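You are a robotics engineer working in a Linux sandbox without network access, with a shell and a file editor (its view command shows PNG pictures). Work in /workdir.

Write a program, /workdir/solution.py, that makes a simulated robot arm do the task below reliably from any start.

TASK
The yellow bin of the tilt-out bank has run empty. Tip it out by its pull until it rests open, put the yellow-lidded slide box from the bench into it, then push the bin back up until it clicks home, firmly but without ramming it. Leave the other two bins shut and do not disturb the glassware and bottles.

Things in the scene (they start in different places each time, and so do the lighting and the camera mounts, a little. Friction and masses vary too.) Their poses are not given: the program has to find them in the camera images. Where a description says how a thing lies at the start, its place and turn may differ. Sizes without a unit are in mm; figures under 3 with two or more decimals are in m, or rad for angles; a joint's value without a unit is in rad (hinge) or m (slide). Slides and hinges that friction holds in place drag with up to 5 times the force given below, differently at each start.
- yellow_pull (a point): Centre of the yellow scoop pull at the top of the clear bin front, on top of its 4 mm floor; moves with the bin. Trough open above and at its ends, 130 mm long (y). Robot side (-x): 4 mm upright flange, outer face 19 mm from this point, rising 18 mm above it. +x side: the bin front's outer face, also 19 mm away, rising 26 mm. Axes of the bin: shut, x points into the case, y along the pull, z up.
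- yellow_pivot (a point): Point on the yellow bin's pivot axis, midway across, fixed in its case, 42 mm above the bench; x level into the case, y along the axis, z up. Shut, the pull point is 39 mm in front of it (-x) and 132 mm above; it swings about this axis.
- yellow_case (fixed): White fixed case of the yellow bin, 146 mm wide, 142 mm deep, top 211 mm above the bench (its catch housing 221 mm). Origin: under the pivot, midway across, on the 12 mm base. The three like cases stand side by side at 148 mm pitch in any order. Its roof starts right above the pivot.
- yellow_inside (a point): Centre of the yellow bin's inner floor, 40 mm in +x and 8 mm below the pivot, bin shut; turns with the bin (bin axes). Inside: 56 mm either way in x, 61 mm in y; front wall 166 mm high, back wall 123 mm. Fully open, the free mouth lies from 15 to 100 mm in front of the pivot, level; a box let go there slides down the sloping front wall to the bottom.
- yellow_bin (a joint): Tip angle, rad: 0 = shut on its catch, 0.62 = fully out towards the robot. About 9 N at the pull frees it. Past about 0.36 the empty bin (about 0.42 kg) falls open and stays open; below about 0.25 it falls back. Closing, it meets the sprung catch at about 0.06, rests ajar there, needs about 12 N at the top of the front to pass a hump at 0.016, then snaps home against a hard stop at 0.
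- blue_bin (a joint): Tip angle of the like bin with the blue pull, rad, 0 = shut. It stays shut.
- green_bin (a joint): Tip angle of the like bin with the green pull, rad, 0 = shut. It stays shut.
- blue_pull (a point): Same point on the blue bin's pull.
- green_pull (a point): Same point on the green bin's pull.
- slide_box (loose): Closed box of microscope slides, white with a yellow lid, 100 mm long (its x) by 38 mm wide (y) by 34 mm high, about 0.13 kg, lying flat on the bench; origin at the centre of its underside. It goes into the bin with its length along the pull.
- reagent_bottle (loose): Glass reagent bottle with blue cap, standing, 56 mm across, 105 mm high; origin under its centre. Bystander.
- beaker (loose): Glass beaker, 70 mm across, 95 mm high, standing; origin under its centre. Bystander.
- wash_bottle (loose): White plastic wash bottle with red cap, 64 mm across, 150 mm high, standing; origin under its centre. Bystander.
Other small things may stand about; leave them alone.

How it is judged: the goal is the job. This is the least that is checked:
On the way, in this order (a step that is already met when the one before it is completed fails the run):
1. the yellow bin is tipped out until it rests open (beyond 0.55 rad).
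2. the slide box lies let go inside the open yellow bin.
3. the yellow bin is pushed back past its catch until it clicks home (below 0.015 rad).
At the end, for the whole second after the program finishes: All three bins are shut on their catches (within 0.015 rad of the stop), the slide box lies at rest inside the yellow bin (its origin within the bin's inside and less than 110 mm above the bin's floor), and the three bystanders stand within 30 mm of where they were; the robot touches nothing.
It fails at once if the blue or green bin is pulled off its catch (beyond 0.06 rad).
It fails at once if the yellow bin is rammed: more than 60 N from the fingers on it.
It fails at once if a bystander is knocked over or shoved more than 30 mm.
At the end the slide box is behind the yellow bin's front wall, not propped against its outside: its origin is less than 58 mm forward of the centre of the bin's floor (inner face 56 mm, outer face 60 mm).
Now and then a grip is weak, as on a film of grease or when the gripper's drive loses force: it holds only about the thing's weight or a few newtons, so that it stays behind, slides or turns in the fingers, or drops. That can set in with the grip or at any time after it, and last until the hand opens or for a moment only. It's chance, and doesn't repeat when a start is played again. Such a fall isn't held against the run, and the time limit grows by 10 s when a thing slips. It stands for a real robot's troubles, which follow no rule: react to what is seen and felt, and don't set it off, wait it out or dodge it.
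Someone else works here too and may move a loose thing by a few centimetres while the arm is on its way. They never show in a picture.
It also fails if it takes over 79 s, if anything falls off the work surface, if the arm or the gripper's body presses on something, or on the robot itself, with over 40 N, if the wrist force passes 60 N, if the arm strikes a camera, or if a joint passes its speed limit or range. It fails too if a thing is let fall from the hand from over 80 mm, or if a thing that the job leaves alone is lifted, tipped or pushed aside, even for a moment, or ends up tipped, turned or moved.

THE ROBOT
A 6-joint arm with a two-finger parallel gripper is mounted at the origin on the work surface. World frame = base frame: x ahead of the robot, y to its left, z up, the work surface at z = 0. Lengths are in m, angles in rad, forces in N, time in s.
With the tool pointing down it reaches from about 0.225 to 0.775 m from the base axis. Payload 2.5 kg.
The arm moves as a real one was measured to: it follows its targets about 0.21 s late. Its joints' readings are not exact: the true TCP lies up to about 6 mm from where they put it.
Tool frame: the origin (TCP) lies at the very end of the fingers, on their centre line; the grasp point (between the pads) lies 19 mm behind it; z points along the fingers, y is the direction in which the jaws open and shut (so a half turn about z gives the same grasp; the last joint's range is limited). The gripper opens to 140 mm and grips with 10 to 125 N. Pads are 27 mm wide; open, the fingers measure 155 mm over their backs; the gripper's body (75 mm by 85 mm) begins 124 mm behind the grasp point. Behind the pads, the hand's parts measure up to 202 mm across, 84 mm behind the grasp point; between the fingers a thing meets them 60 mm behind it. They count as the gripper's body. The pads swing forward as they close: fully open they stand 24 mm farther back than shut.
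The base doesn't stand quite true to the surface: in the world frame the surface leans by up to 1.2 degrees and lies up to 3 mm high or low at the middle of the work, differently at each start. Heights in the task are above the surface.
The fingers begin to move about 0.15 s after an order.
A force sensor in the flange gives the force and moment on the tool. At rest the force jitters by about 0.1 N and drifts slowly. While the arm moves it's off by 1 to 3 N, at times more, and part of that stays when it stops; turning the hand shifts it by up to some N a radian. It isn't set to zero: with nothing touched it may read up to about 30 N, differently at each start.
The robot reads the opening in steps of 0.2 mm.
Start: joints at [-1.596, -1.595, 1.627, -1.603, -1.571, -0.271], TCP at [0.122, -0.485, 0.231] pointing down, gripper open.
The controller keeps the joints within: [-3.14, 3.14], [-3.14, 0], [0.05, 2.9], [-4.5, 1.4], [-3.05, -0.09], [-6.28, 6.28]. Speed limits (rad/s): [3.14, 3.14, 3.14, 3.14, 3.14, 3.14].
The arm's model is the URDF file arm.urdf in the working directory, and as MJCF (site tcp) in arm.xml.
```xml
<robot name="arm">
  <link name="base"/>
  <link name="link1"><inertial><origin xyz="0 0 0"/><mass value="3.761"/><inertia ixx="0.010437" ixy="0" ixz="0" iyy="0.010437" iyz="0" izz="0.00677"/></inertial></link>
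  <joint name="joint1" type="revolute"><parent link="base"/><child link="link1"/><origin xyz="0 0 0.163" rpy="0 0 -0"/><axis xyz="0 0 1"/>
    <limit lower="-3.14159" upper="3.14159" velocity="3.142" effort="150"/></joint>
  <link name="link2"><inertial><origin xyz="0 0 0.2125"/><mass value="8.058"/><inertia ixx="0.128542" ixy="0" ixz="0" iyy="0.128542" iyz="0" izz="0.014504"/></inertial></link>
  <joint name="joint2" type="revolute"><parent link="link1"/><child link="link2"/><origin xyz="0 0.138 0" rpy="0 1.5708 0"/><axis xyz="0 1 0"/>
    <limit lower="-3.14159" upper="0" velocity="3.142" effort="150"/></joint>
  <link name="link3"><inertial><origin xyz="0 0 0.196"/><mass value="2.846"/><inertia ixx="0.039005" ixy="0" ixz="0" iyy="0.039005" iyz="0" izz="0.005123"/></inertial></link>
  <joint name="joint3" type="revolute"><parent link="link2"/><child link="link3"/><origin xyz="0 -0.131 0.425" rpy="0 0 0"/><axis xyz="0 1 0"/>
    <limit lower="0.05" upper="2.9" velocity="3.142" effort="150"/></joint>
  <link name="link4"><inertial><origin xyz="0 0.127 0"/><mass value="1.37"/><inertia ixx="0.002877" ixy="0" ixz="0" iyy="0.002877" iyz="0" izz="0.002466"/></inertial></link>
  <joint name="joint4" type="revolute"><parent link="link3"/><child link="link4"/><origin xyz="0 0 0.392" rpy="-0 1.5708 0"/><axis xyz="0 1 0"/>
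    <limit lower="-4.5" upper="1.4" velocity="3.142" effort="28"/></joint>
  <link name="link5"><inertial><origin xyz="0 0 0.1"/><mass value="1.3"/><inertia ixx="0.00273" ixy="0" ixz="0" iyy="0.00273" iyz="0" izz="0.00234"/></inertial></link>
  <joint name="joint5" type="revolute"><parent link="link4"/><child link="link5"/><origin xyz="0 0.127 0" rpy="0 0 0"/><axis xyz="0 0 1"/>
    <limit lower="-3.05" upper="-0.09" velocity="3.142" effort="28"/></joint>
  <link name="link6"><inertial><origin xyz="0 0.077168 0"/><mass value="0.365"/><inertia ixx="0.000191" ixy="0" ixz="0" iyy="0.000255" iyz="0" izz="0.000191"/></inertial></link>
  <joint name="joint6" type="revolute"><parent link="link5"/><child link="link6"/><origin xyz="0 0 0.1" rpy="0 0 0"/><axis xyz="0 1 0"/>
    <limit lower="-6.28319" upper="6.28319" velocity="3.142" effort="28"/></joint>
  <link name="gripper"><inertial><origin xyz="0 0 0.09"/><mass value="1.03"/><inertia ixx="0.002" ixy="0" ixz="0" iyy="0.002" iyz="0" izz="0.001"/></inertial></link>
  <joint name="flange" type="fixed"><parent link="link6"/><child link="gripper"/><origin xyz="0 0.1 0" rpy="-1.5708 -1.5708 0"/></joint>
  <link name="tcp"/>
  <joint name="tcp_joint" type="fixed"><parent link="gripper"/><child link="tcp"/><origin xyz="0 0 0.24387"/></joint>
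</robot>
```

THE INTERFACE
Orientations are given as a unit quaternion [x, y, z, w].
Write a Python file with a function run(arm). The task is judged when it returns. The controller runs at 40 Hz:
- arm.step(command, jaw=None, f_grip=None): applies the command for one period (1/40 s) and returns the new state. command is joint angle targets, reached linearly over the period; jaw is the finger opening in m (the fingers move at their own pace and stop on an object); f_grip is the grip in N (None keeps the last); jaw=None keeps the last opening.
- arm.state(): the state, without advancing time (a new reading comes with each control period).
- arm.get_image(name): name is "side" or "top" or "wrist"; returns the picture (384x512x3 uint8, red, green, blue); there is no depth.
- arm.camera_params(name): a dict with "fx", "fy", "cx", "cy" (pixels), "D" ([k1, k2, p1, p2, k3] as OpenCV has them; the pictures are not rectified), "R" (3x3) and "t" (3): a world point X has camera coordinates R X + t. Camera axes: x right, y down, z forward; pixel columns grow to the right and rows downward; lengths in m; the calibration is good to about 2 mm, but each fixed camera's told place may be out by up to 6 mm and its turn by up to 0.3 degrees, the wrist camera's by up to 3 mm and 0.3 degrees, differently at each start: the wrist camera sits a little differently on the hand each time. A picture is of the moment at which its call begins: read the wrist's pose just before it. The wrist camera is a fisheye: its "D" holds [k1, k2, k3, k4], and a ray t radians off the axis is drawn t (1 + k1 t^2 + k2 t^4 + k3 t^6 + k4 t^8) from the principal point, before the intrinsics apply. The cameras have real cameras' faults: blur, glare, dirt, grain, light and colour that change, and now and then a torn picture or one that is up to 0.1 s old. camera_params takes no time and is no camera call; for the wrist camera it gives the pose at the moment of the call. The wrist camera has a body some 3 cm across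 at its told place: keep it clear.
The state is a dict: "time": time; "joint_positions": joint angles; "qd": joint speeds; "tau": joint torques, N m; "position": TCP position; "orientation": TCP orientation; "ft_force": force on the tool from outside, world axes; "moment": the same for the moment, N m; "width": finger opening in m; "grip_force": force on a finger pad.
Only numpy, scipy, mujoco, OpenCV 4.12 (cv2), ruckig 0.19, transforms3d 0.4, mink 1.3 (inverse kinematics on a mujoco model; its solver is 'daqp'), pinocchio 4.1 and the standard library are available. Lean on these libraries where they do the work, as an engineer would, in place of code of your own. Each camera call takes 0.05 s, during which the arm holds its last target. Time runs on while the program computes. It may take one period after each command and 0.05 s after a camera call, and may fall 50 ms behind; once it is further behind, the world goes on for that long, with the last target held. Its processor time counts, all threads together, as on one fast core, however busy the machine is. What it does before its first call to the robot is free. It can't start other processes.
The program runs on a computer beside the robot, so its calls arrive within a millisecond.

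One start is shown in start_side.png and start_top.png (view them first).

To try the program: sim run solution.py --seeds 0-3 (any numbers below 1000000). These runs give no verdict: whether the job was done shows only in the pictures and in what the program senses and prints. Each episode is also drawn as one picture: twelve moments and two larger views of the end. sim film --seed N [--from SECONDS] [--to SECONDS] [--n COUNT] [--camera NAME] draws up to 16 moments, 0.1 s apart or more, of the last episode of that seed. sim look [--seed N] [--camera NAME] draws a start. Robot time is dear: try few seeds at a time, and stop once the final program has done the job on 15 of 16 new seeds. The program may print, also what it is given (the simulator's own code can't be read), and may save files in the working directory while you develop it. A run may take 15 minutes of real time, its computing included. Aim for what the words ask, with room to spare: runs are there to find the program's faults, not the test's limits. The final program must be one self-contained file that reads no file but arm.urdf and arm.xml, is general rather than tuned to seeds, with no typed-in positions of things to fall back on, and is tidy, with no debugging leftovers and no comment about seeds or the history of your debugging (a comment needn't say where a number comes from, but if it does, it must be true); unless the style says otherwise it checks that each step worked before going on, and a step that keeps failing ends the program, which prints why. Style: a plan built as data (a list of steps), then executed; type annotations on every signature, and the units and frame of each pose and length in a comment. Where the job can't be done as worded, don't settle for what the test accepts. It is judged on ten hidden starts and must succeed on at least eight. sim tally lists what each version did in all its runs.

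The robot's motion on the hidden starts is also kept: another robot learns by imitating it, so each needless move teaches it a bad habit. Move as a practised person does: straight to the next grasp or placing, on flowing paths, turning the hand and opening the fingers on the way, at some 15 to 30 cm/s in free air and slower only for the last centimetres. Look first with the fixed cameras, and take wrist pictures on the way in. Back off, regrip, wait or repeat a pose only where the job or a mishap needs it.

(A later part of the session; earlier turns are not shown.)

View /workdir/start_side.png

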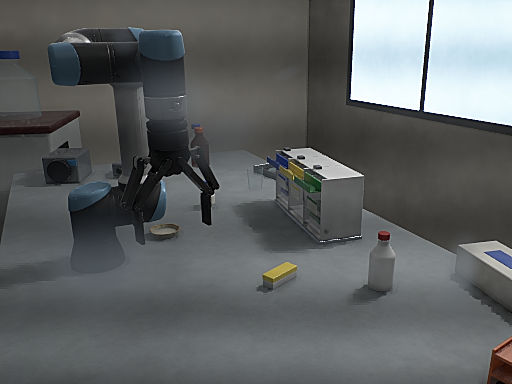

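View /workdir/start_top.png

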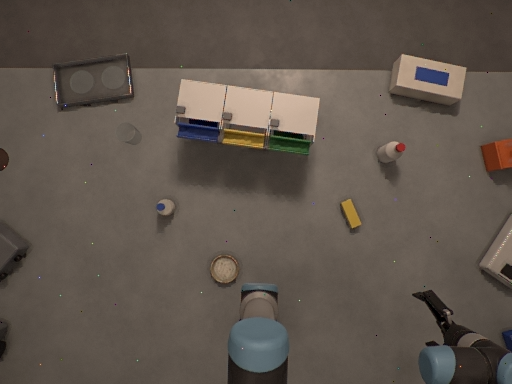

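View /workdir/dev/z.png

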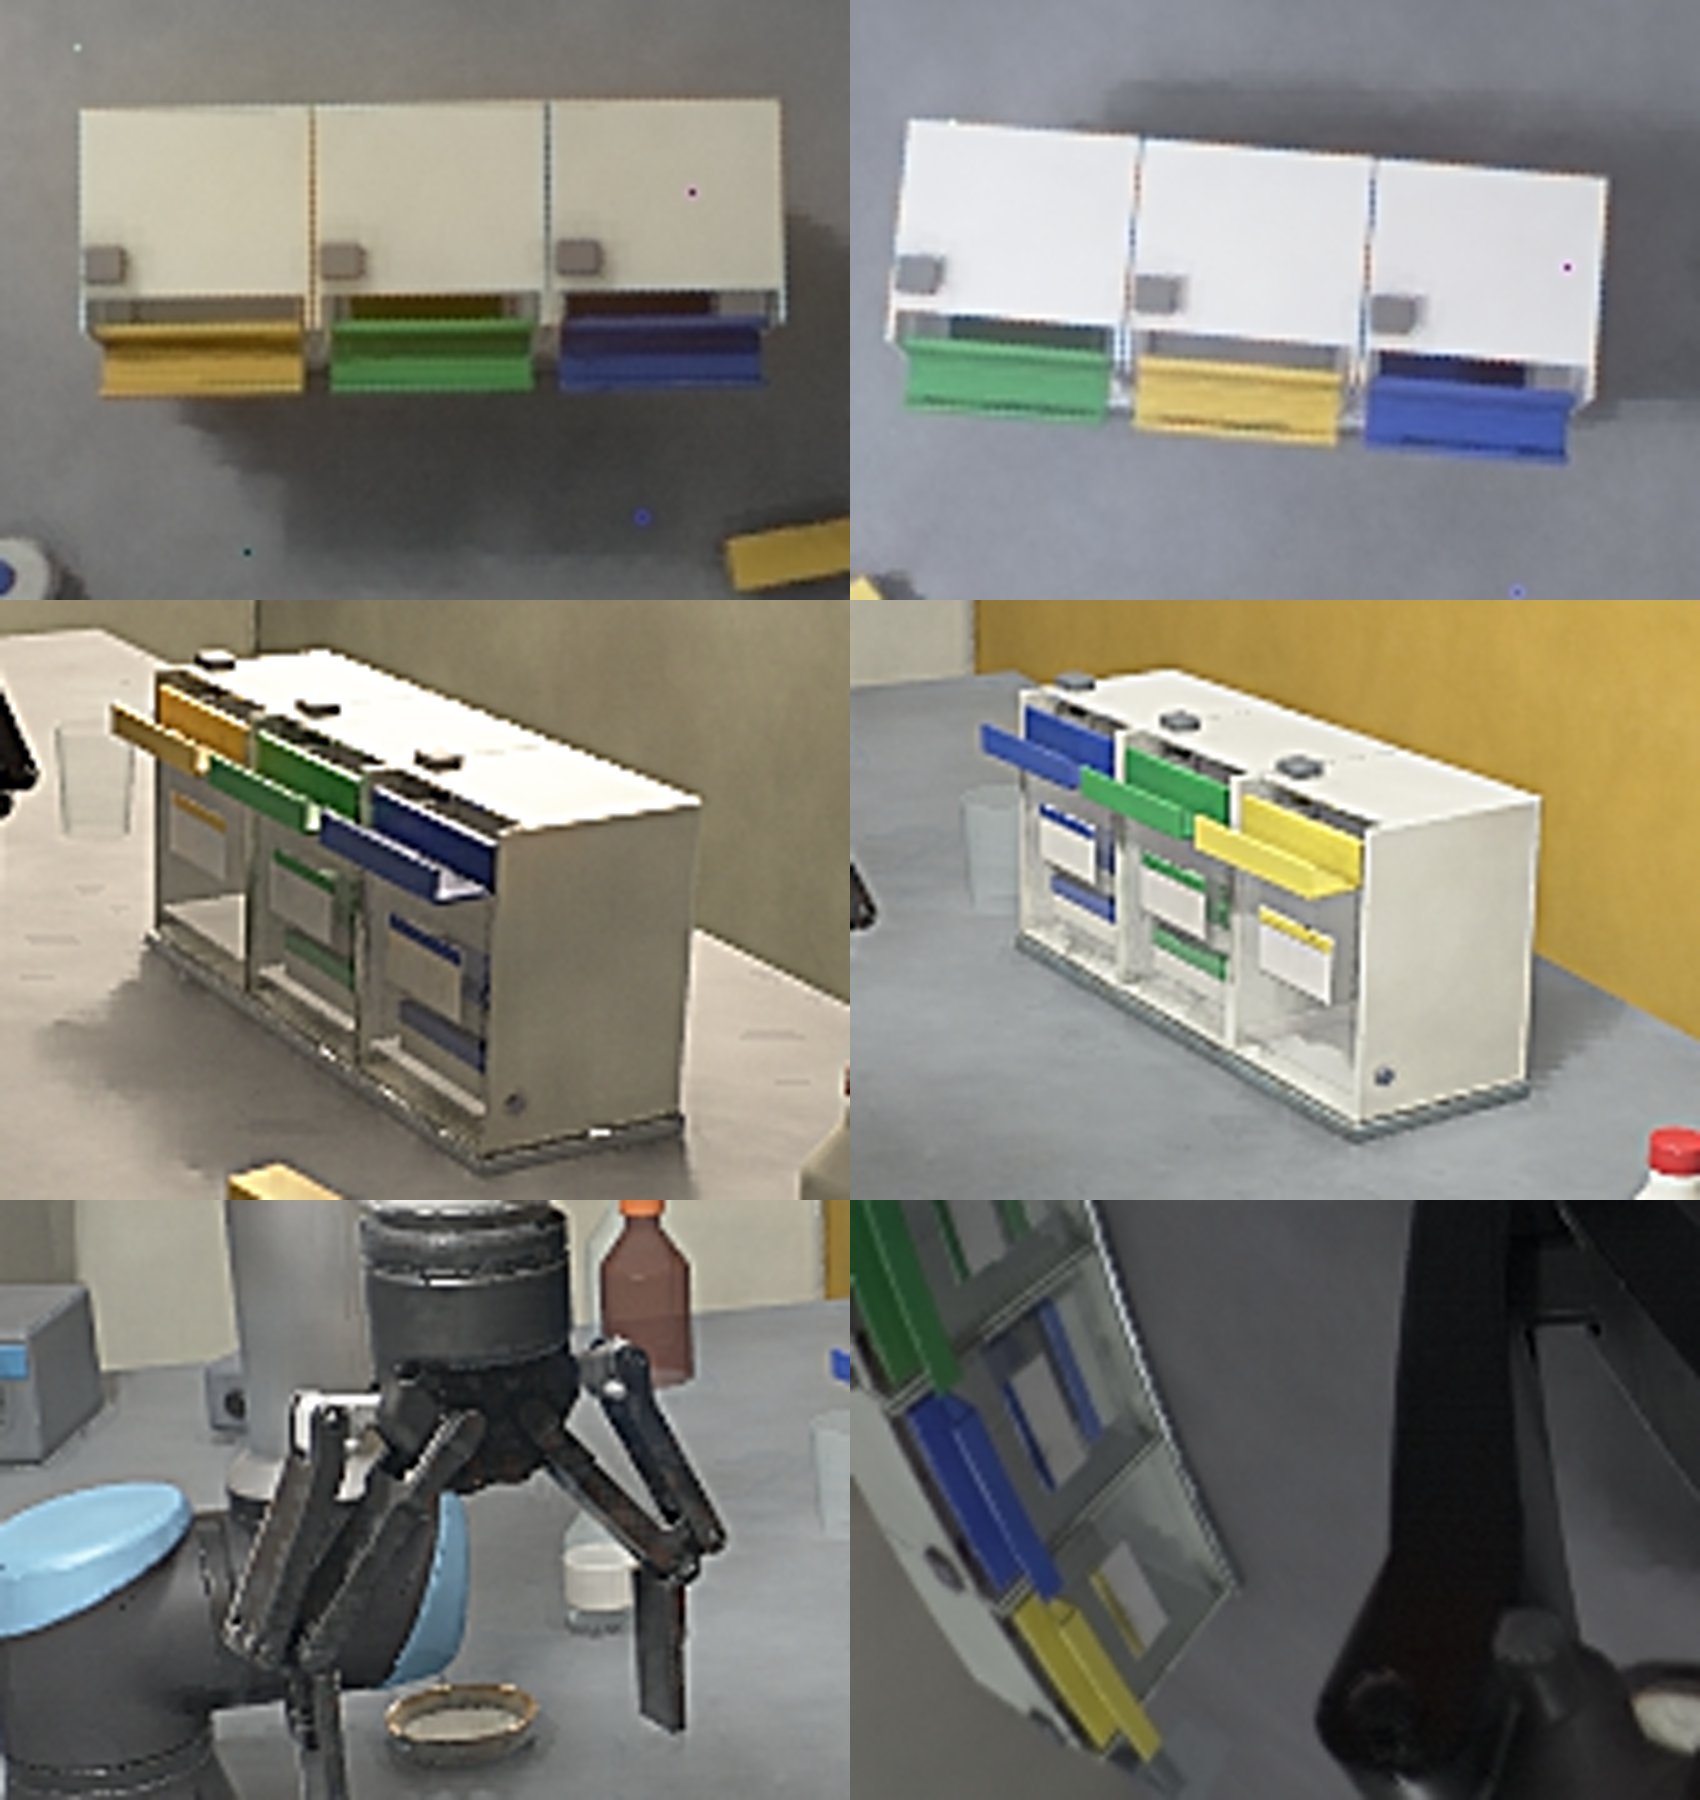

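```bash
cd /workdir; mkdir -p dev/looks; time (for s in $(seq 100 179); do f=$(sim look --seed $s --camera top | sed 's/picture: //'); mv $f dev/looks/t$s.png; done); python -c "
import cv2,numpy as np
I=[cv2.imread(f'dev/looks/t{s}.png') for s in range(100,180)];print(I[0].shape)
cv2.imwrite('dev/top.png',np.vstack([np.hstack([I[r*6+c][85:300,100:420] for c in range(6)]) for r in range(8)]))"
```

View /workdir/dev/top.png

```text
(384, 512, 3)

real	4m55.697s
user	0m2.708s
sys	0m1.187s
```

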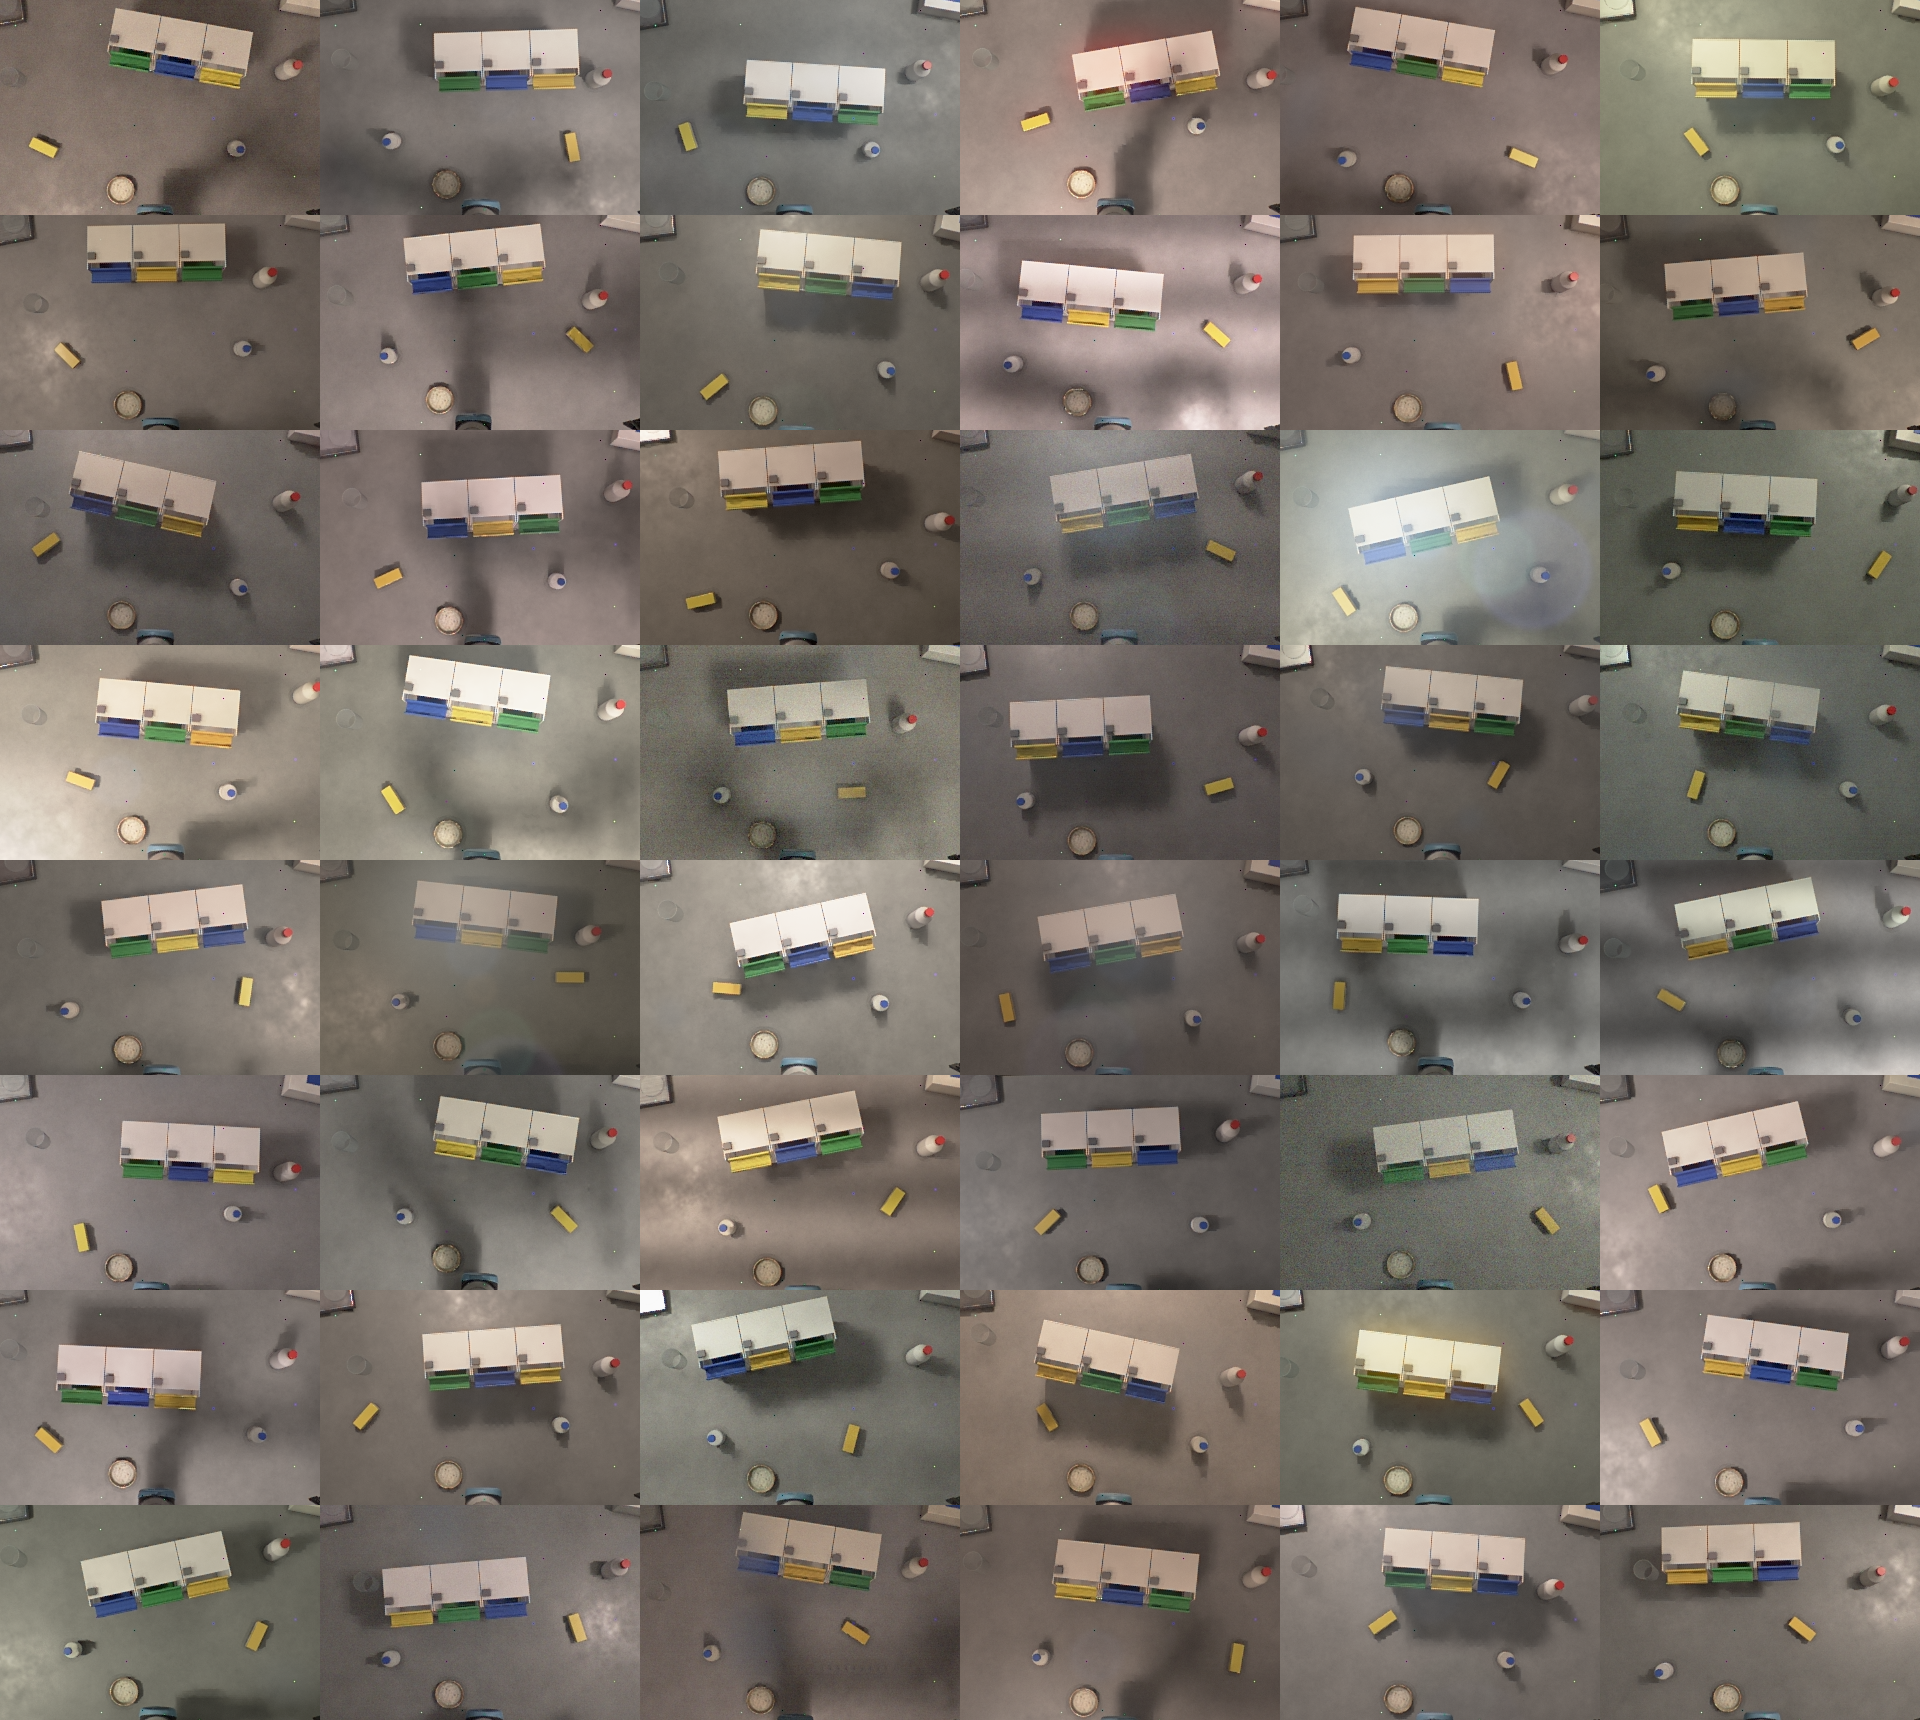

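```bash
cd /workdir/dev; cat > core0.py <<'E'
from __future__ import annotations
import itertools, numpy as np, cv2
from dataclasses import dataclass
cv2.setNumThreads(1)
YELLOW,GREEN,BLUE=0,1,2
class View:
    def __init__(s,image,p):
        s.R=np.asarray(p['R']);s.t=np.asarray(p['t']);s.D=np.asarray(p['D']);s.f=np.array([p['fx'],p['fy']]);s.c=np.array([p['cx'],p['cy']])
        s.eye=-s.R.T@s.t
        px=image[4::8,4::8].reshape(-1,3).astype(np.float32)+1
        m=px.mean(1,keepdims=True)
        ok=(m[:,0]>35)&(px.max(1)<250)
        tint=np.median((px/m)[ok],axis=0)
        r,g,b=[c.astype(np.float32)/t for c,t in zip(cv2.split(image),tint)]
        n=1/(np.maximum(np.maximum(r,g),b)+30)
        s.col=[(np.minimum(r,g)-b-0.5*np.abs(r-1.12*g))*n,(g-np.maximum(r,b))*n,(b-np.maximum(r,g))*n]
    def project(s,P):
        c=P@s.R.T+s.t
        if len(s.D)==4:
            r=np.hypot(c[...,0],c[...,1])+1e-12;t=np.arctan2(r,c[...,2]);t=np.minimum(t,1.6)
            xy=c[...,:2]*(t*np.polyval([*s.D[::-1],1],t*t)/r)[...,None]
        else:
            x,y=c[...,0]/c[...,2],c[...,1]/c[...,2];r2=x*x+y*y;k1,k2,p1,p2,k3=s.D;k=1+r2*(k1+r2*(k2+r2*k3))
            xy=np.stack([x*k+2*p1*x*y+p2*(r2+2*x*x),y*k+p1*(r2+2*y*y)+2*p2*x*y],-1)
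        return xy*s.f+s.c
CELL=.005
def plan_view(v,cols,centre,half,z):
    n=int(half/CELL);a=np.arange(-n,n+1)*CELL
    P=np.stack([*np.meshgrid(centre[0]+a,centre[1]+a,indexing='ij'),np.full((2*n+1,)*2,z)],-1)
    uv=v.project(P).astype(np.float32)
    return [cv2.remap(np.clip(c,0,.3),uv,None,cv2.INTER_LINEAR) for c in cols]
def resp(m,yaw,size):
    n=len(m)//2
    t=cv2.warpAffine(m,cv2.getRotationMatrix2D((n,n),-np.degrees(yaw),1),m.shape)
    a,b=size
    i=cv2.blur(t,(b,a));o=cv2.blur(t,(b+6,a+6));k=(a+6)*(b+6)
    return (i-o)*k/(k-a*b)
def unrot(ij,n,yaw,centre):
    d=(np.array(ij)-n//2)*CELL;c,s=np.cos(yaw),np.sin(yaw)
    return centre+np.array([c*d[0]-s*d[1],s*d[0]+c*d[1]])
def find_bank(v):
    C=np.array([.5,0]);M=plan_view(v,v.col,C,.45,.186);best=(-1,)
    for yaw in np.arange(-.5,.51,.05):
        R=[resp(m,yaw,(9,27)) for m in M]
        for order in itertools.permutations(range(3)):
            S=R[order[0]][:,:-60]+R[order[1]][:,30:-30]+R[order[2]][:,60:]
            i,j=np.unravel_index(S.argmax(),S.shape)
            if S[i,j]>best[0]: best=(S[i,j],unrot((i,j+30*order.index(0)),len(S),yaw,C),yaw,order)
    return best
def find_box(v,pull,byaw):
    col=v.col[0].copy()
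    c,s=np.cos(byaw),np.sin(byaw)
    P=np.array([[pull[0]+c*x-s*y,pull[1]+s*x+c*y,.186] for x in(-.03,.16) for y in(-.075,.075)])
    cv2.fillConvexPoly(col,cv2.convexHull(v.project(P).astype(np.int32)),0)
    C=np.array([.35,0]);m,=plan_view(v,[col],C,.55,.034);best=(-1,)
    for yaw in np.arange(0,np.pi,np.pi/24):
        S=resp(m,yaw,(7,19));ij=np.unravel_index(S.argmax(),S.shape)
        if S[ij]>best[0]:best=(S[ij],unrot(ij,len(S),yaw,C),yaw)
    return best
if __name__=='__main__':
    import pickle,time
    np.set_printoptions(precision=3,suppress=True)
    D=[pickle.load(open(f'cap/s{i}.pkl','rb')) for i in range(12)]
    L=[(i,d['top'][0],d['top_p']) for i,d in enumerate(D)]+[(s,cv2.imread(f'looks/t{s}.png')[...,::-1].copy(),D[1]['top_p']) for s in range(100,180)]
    out=[]
    for s,im,p in L:
        t=time.time();v=View(im,p);b=find_bank(v);x=find_box(v,b[1],b[2]);d=x[1]-b[1];c,sn=np.cos(b[2]),np.sin(b[2])
        rel=np.array([c*d[0]+sn*d[1]-.037,-sn*d[0]+c*d[1]])
        out.append((np.hypot(rel[0]+.1,rel[1]),f'{s} sc {b[0]:.2f} {x[0]:.2f} pull {b[1]} {b[2]:.2f} {b[3]} box {x[1]} rel {rel} ryaw {(x[2]-b[2]+1.57)%3.14-1.57:.2f} t {time.time()-t:.2f}'))
    for o in sorted(out):print(o[1])
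E
python core0.py
```

```text
11 sc 0.59 0.20 pull [ 0.525 -0.255] -0.20 (0, 2, 1) box [ 0.395 -0.23 ] rel [-0.169 -0.001] ryaw 0.20 t 0.04
169 sc 0.60 0.22 pull [0.587 0.155] 0.05 (1, 2, 0) box [0.489 0.231] rel [-0.131  0.082] ryaw -0.57 t 0.04
149 sc 0.57 0.21 pull [0.525 0.103] 0.10 (2, 1, 0) box [0.45  0.187] rel [-0.103  0.091] ryaw 0.16 t 0.03
139 sc 0.56 0.22 pull [0.602 0.196] -0.25 (2, 1, 0) box [0.458 0.253] rel [-0.19  0.02] ryaw -0.80 t 0.03
167 sc 0.65 0.21 pull [ 0.571 -0.102] -0.15 (2, 0, 1) box [ 0.45  -0.188] rel [-0.143 -0.103] ryaw -0.76 t 0.04
105 sc 0.54 0.22 pull [0.577 0.131] -0.05 (1, 2, 0) box [0.408 0.221] rel [-0.21   0.081] ryaw -0.86 t 0.03
123 sc 0.58 0.21 pull [0.614 0.185] -0.15 (2, 1, 0) box [0.415 0.222] rel [-0.239  0.007] ryaw 1.33 t 0.03
128 sc 0.65 0.22 pull [0.592 0.246] -0.05 (2, 1, 0) box [0.43 0.36] rel [-0.205  0.106] ryaw -1.52 t 0.03
165 sc 0.37 0.21 pull [ 0.613 -0.18 ] 0.15 (0, 2, 1) box [ 0.467 -0.338] rel [-0.205 -0.134] ryaw -0.28 t 0.03
157 sc 0.59 0.22 pull [ 0.599 -0.081] -0.15 (0, 1, 2) box [ 0.421 -0.212] rel [-0.194 -0.156] ryaw -0.50 t 0.04
101 sc 0.66 0.21 pull [ 0.595 -0.245] -0.00 (0, 2, 1) box [ 0.375 -0.34 ] rel [-0.257 -0.095] ryaw -1.44 t 0.04
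129 sc 0.64 0.23 pull [0.575 0.158] 0.20 (2, 1, 0) box [0.416 0.314] rel [-0.162  0.185] ryaw -0.72 t 0.04
152 sc 0.63 0.21 pull [0.595 0.205] -0.00 (2, 1, 0) box [0.345 0.289] rel [-0.287  0.084] ryaw -0.39 t 0.03
142 sc 0.62 0.20 pull [ 0.595 -0.164] 0.20 (0, 1, 2) box [ 0.432 -0.359] rel [-0.235 -0.158] ryaw 0.85 t 0.03
151 sc 0.36 0.22 pull [ 0.649 -0.068] 0.05 (0, 1, 2) box [ 0.454 -0.232] rel [-0.24  -0.155] ryaw 1.13 t 0.03
122 sc 0.51 0.22 pull [ 0.611 -0.041] -0.10 (1, 0, 2) box [ 0.442 -0.221] rel [-0.188 -0.195] ryaw 1.15 t 0.03
6 sc 0.65 0.21 pull [0.529 0.074] -0.05 (2, 0, 1) box [0.365 0.275] rel [-0.211  0.193] ryaw 0.05 t 0.03
120 sc 0.62 0.18 pull [ 0.576 -0.011] 0.05 (1, 0, 2) box [ 0.38  -0.195] rel [-0.242 -0.174] ryaw -0.05 t 0.03
177 sc 0.23 0.20 pull [0.584 0.086] -0.05 (1, 2, 0) box [0.427 0.293] rel [-0.204  0.199] ryaw -1.39 t 0.03
144 sc 0.54 0.22 pull [ 0.643 -0.024] -0.20 (1, 0, 2) box [ 0.45  -0.208] rel [-0.19  -0.218] ryaw -0.32 t 0.04
171 sc 0.45 0.21 pull [0.605 0.05 ] -0.10 (1, 0, 2) box [ 0.452 -0.163] rel [-0.168 -0.227] ryaw -0.42 t 0.04
175 sc 0.57 0.20 pull [ 0.525 -0.204] -0.20 (0, 1, 2) box [ 0.401 -0.427] rel [-0.115 -0.243] ryaw -0.19 t 0.03
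146 sc 0.48 0.22 pull [ 0.611 -0.046] -0.10 (2, 0, 1) box [0.494 0.199] rel [-0.178  0.232] ryaw 0.75 t 0.04
160 sc 0.46 0.20 pull [ 0.58 -0.17] -0.00 (0, 1, 2) box [ 0.422 -0.408] rel [-0.195 -0.238] ryaw -0.65 t 0.03
107 sc 0.59 0.21 pull [ 0.666 -0.149] 0.10 (0, 1, 2) box [ 0.46  -0.371] rel [-0.264 -0.2  ] ryaw -0.88 t 0.04
124 sc 0.62 0.19 pull [ 0.592 -0.066] 0.10 (2, 0, 1) box [ 0.43  -0.313] rel [-0.223 -0.23 ] ryaw 1.34 t 0.04
172 sc 0.62 0.22 pull [0.637 0.016] -0.10 (2, 0, 1) box [0.378 0.198] rel [-0.313  0.155] ryaw -0.68 t 0.04
133 sc 0.62 0.22 pull [0.59  0.015] -0.00 (2, 0, 1) box [0.385 0.255] rel [-0.242  0.24 ] ryaw 0.79 t 0.03
164 sc 0.43 0.22 pull [0.648 0.144] -0.15 (2, 1, 0) box [0.505 0.422] rel [-0.22   0.253] ryaw -1.03 t 0.03
179 sc 0.61 0.19 pull [ 0.569 -0.162] -0.20 (0, 2, 1) box [ 0.283 -0.329] rel [-0.285 -0.22 ] ryaw 0.46 t 0.03
163 sc 0.58 0.22 pull [ 0.654 -0.048] 0.15 (2, 0, 1) box [ 0.412 -0.289] rel [-0.312 -0.202] ryaw 0.11 t 0.04
102 sc 0.53 0.22 pull [0.51 0.1 ] -0.10 (1, 2, 0) box [0.428 0.4  ] rel [-0.149  0.291] ryaw -1.08 t 0.04
111 sc 0.63 0.22 pull [ 0.57  -0.092] 0.05 (0, 2, 1) box [ 0.461 -0.392] rel [-0.161 -0.295] ryaw 0.47 t 0.04
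154 sc 0.65 0.19 pull [ 0.517 -0.058] -0.15 (0, 1, 2) box [0.433 0.252] rel [-0.166  0.295] ryaw 1.33 t 0.04
5 sc 0.63 0.23 pull [ 0.594 -0.014] -0.10 (2, 0, 1) box [0.448 0.283] rel [-0.212  0.281] ryaw 0.75 t 0.03
141 sc 0.63 0.21 pull [0.612 0.104] -0.15 (1, 2, 0) box [0.41  0.387] rel [-0.279  0.249] ryaw -0.90 t 0.04
104 sc 0.64 0.19 pull [ 0.611 -0.084] -0.20 (0, 1, 2) box [ 0.338 -0.303] rel [-0.261 -0.27 ] ryaw -0.19 t 0.03
153 sc 0.58 0.23 pull [0.585 0.043] 0.15 (2, 1, 0) box [0.36  0.304] rel [-0.22   0.291] ryaw -0.02 t 0.03
161 sc 0.50 0.23 pull [0.571 0.108] -0.10 (1, 2, 0) box [ 0.421 -0.191] rel [-0.157 -0.313] ryaw 0.89 t 0.03
135 sc 0.68 0.21 pull [0.571 0.05 ] 0.20 (1, 0, 2) box [0.472 0.359] rel [-0.073  0.322] ryaw -1.38 t 0.03
155 sc 0.59 0.19 pull [0.571 0.079] 0.05 (1, 2, 0) box [0.375 0.373] rel [-0.219  0.303] ryaw -0.57 t 0.04
162 sc 0.61 0.21 pull [0.548 0.07 ] 0.10 (1, 0, 2) box [0.396 0.379] rel [-0.158  0.323] ryaw 0.03 t 0.03
174 sc 0.60 0.19 pull [ 0.601 -0.18 ] -0.05 (0, 1, 2) box [ 0.27  -0.367] rel [-0.358 -0.203] ryaw 0.97 t 0.04
150 sc 0.17 0.14 pull [ 0.644 -0.019] -0.10 (1, 0, 2) box [ 0.482 -0.328] rel [-0.168 -0.323] ryaw -0.81 t 0.04
173 sc 0.61 0.22 pull [ 0.608 -0.04 ] -0.05 (0, 1, 2) box [ 0.38  -0.325] rel [-0.251 -0.296] ryaw -1.52 t 0.03
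125 sc 0.22 0.22 pull [ 0.609 -0.016] -0.15 (1, 0, 2) box [ 0.485 -0.335] rel [-0.112 -0.333] ryaw 0.15 t 0.03
114 sc 0.63 0.19 pull [0.637 0.157] 0.05 (1, 2, 0) box [0.304 0.352] rel [-0.361  0.211] ryaw 0.08 t 0.03
4 sc 0.62 0.22 pull [ 0.59  -0.059] -0.20 (1, 0, 2) box [ 0.306 -0.299] rel [-0.268 -0.291] ryaw -0.06 t 0.03
138 sc 0.59 0.21 pull [0.641 0.085] 0.20 (1, 0, 2) box [ 0.371 -0.192] rel [-0.357 -0.218] ryaw 1.11 t 0.04
8 sc 0.62 0.21 pull [ 0.636 -0.052] 0.10 (0, 1, 2) box [ 0.501 -0.388] rel [-0.204 -0.321] ryaw 0.95 t 0.04
119 sc 0.58 0.21 pull [0.634 0.015] -0.15 (1, 0, 2) box [0.363 0.308] rel [-0.349  0.249] ryaw -0.90 t 0.03
170 sc 0.31 0.22 pull [ 0.572 -0.052] 0.20 (1, 0, 2) box [ 0.353 -0.382] rel [-0.317 -0.28 ] ryaw 0.45 t 0.04
158 sc 0.30 0.22 pull [ 0.585 -0.01 ] -0.00 (2, 0, 1) box [ 0.41  -0.351] rel [-0.212 -0.341] ryaw -0.13 t 0.04
159 sc 0.54 0.22 pull [ 0.596 -0.095] -0.10 (2, 0, 1) box [0.462 0.264] rel [-0.206  0.344] ryaw 1.15 t 0.04
134 sc 0.56 0.21 pull [ 0.559 -0.039] 0.10 (2, 0, 1) box [ 0.38  -0.393] rel [-0.25  -0.334] ryaw -1.01 t 0.03
108 sc 0.45 0.20 pull [0.646 0.056] -0.10 (2, 1, 0) box [0.301 0.302] rel [-0.406  0.211] ryaw 0.75 t 0.03
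7 sc 0.64 0.20 pull [0.54  0.046] -0.10 (1, 0, 2) box [0.319 0.395] rel [-0.291  0.325] ryaw -0.55 t 0.03
178 sc 0.50 0.23 pull [0.59  0.109] 0.10 (2, 1, 0) box [ 0.476 -0.271] rel [-0.187 -0.367] ryaw 0.03 t 0.04
106 sc 0.63 0.15 pull [ 0.67 -0.  ] -0.00 (1, 0, 2) box [0.414 0.325] rel [-0.293  0.325] ryaw -0.78 t 0.03
176 sc 0.50 0.20 pull [0.614 0.011] 0.10 (2, 0, 1) box [ 0.375 -0.33 ] rel [-0.309 -0.316] ryaw -0.10 t 0.03
140 sc 0.41 0.20 pull [0.541 0.039] -0.15 (2, 0, 1) box [ 0.464 -0.338] rel [-0.057 -0.385] ryaw -0.90 t 0.04
113 sc 0.56 0.22 pull [ 0.543 -0.053] 0.05 (1, 0, 2) box [0.389 0.325] rel [-0.172  0.385] ryaw 0.34 t 0.03
147 sc 0.65 0.21 pull [0.64  0.225] -0.00 (2, 1, 0) box [ 0.46 -0.16] rel [-0.217 -0.385] ryaw -0.65 t 0.03
156 sc 0.29 0.20 pull [ 0.544 -0.187] -0.20 (0, 1, 2) box [0.373 0.214] rel [-0.284  0.359] ryaw 0.07 t 0.03
9 sc 0.58 0.22 pull [0.591 0.044] 0.10 (2, 0, 1) box [ 0.309 -0.311] rel [-0.353 -0.326] ryaw -0.62 t 0.03
3 sc 0.56 0.22 pull [0.554 0.113] 0.05 (2, 1, 0) box [ 0.446 -0.305] rel [-0.167 -0.412] ryaw 0.08 t 0.03
0 sc 0.51 0.21 pull [ 0.549 -0.131] -0.25 (0, 1, 2) box [0.38 0.29] rel [-0.305  0.366] ryaw -1.32 t 0.06
166 sc 0.47 0.22 pull [ 0.561 -0.095] -0.15 (2, 0, 1) box [0.39 0.32] rel [-0.269  0.385] ryaw -1.42 t 0.04
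1 sc 0.62 0.22 pull [0.595 0.137] 0.20 (1, 2, 0) box [ 0.445 -0.29 ] rel [-0.269 -0.388] ryaw -0.20 t 0.04
131 sc 0.60 0.21 pull [0.626 0.066] -0.20 (2, 1, 0) box [ 0.385 -0.311] rel [-0.198 -0.418] ryaw -0.58 t 0.04
136 sc 0.66 0.21 pull [ 0.507 -0.055] -0.05 (0, 2, 1) box [0.378 0.396] rel [-0.188  0.444] ryaw -0.73 t 0.03
118 sc 0.61 0.18 pull [ 0.558 -0.177] -0.10 (0, 1, 2) box [0.433 0.279] rel [-0.206  0.441] ryaw -0.29 t 0.03
109 sc 0.64 0.22 pull [0.534 0.092] -0.10 (1, 0, 2) box [ 0.474 -0.357] rel [-0.052 -0.453] ryaw -0.68 t 0.03
126 sc 0.56 0.23 pull [ 0.578 -0.183] 0.20 (0, 2, 1) box [0.455 0.26 ] rel [-0.069  0.459] ryaw -0.20 t 0.03
168 sc 0.59 0.21 pull [0.583 0.224] 0.10 (1, 2, 0) box [ 0.481 -0.244] rel [-0.185 -0.456] ryaw 0.69 t 0.04
112 sc 0.56 0.21 pull [ 0.552 -0.08 ] -0.25 (0, 1, 2) box [0.511 0.407] rel [-0.197  0.462] ryaw 0.90 t 0.03
115 sc 0.26 0.21 pull [0.564 0.111] 0.15 (2, 1, 0) box [ 0.469 -0.374] rel [-0.204 -0.466] ryaw -0.67 t 0.04
2 sc 0.60 0.21 pull [ 0.573 -0.066] -0.20 (0, 2, 1) box [0.367 0.41 ] rel [-0.334  0.425] ryaw -0.06 t 0.03
132 sc 0.64 0.20 pull [0.582 0.149] 0.20 (1, 2, 0) box [ 0.449 -0.347] rel [-0.266 -0.46 ] ryaw 0.72 t 0.03
116 sc 0.22 0.12 pull [ 0.531 -0.126] 0.20 (0, 1, 2) box [0.303 0.342] rel [-0.168  0.505] ryaw -1.25 t 0.04
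10 sc 0.62 0.21 pull [ 0.569 -0.182] -0.15 (0, 2, 1) box [0.489 0.346] rel [-0.194  0.51 ] ryaw -0.11 t 0.03
110 sc 0.62 0.21 pull [0.635 0.19 ] -0.00 (2, 1, 0) box [ 0.329 -0.27 ] rel [-0.343 -0.46 ] ryaw -1.31 t 0.04
130 sc 0.64 0.22 pull [ 0.53  -0.249] -0.10 (0, 2, 1) box [0.334 0.275] rel [-0.285  0.502] ryaw -1.34 t 0.04
148 sc 0.55 0.22 pull [0.544 0.115] 0.10 (2, 1, 0) box [ 0.494 -0.427] rel [-0.14  -0.534] ryaw -0.36 t 0.03
103 sc 0.65 0.21 pull [ 0.584 -0.255] 0.15 (0, 2, 1) box [0.482 0.299] rel [-0.055  0.564] ryaw 0.11 t 0.04
143 sc 0.61 0.20 pull [0.504 0.21 ] 0.05 (2, 1, 0) box [ 0.462 -0.358] rel [-0.108 -0.566] ryaw -1.36 t 0.04
127 sc 0.29 0.21 pull [ 0.578 -0.145] 0.15 (0, 1, 2) box [0.388 0.403] rel [-0.143  0.571] ryaw 1.55 t 0.04
145 sc 0.61 0.20 pull [0.585 0.129] -0.15 (1, 2, 0) box [ 0.355 -0.426] rel [-0.182 -0.583] ryaw 1.46 t 0.04
137 sc 0.61 0.21 pull [ 0.58  -0.206] 0.05 (0, 2, 1) box [0.467 0.407] rel [-0.12   0.618] ryaw 0.74 t 0.03
121 sc 0.58 0.21 pull [0.522 0.261] 0.05 (1, 2, 0) box [ 0.396 -0.366] rel [-0.194 -0.62 ] ryaw 0.21 t 0.03
100 sc 0.60 0.20 pull [ 0.606 -0.205] -0.20 (0, 2, 1) box [0.392 0.415] rel [-0.37   0.566] ryaw -0.19 t 0.03
117 sc 0.59 0.20 pull [0.565 0.192] -0.05 (1, 2, 0) box [ 0.418 -0.437] rel [-0.152 -0.635] ryaw 0.97 t 0.03
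```

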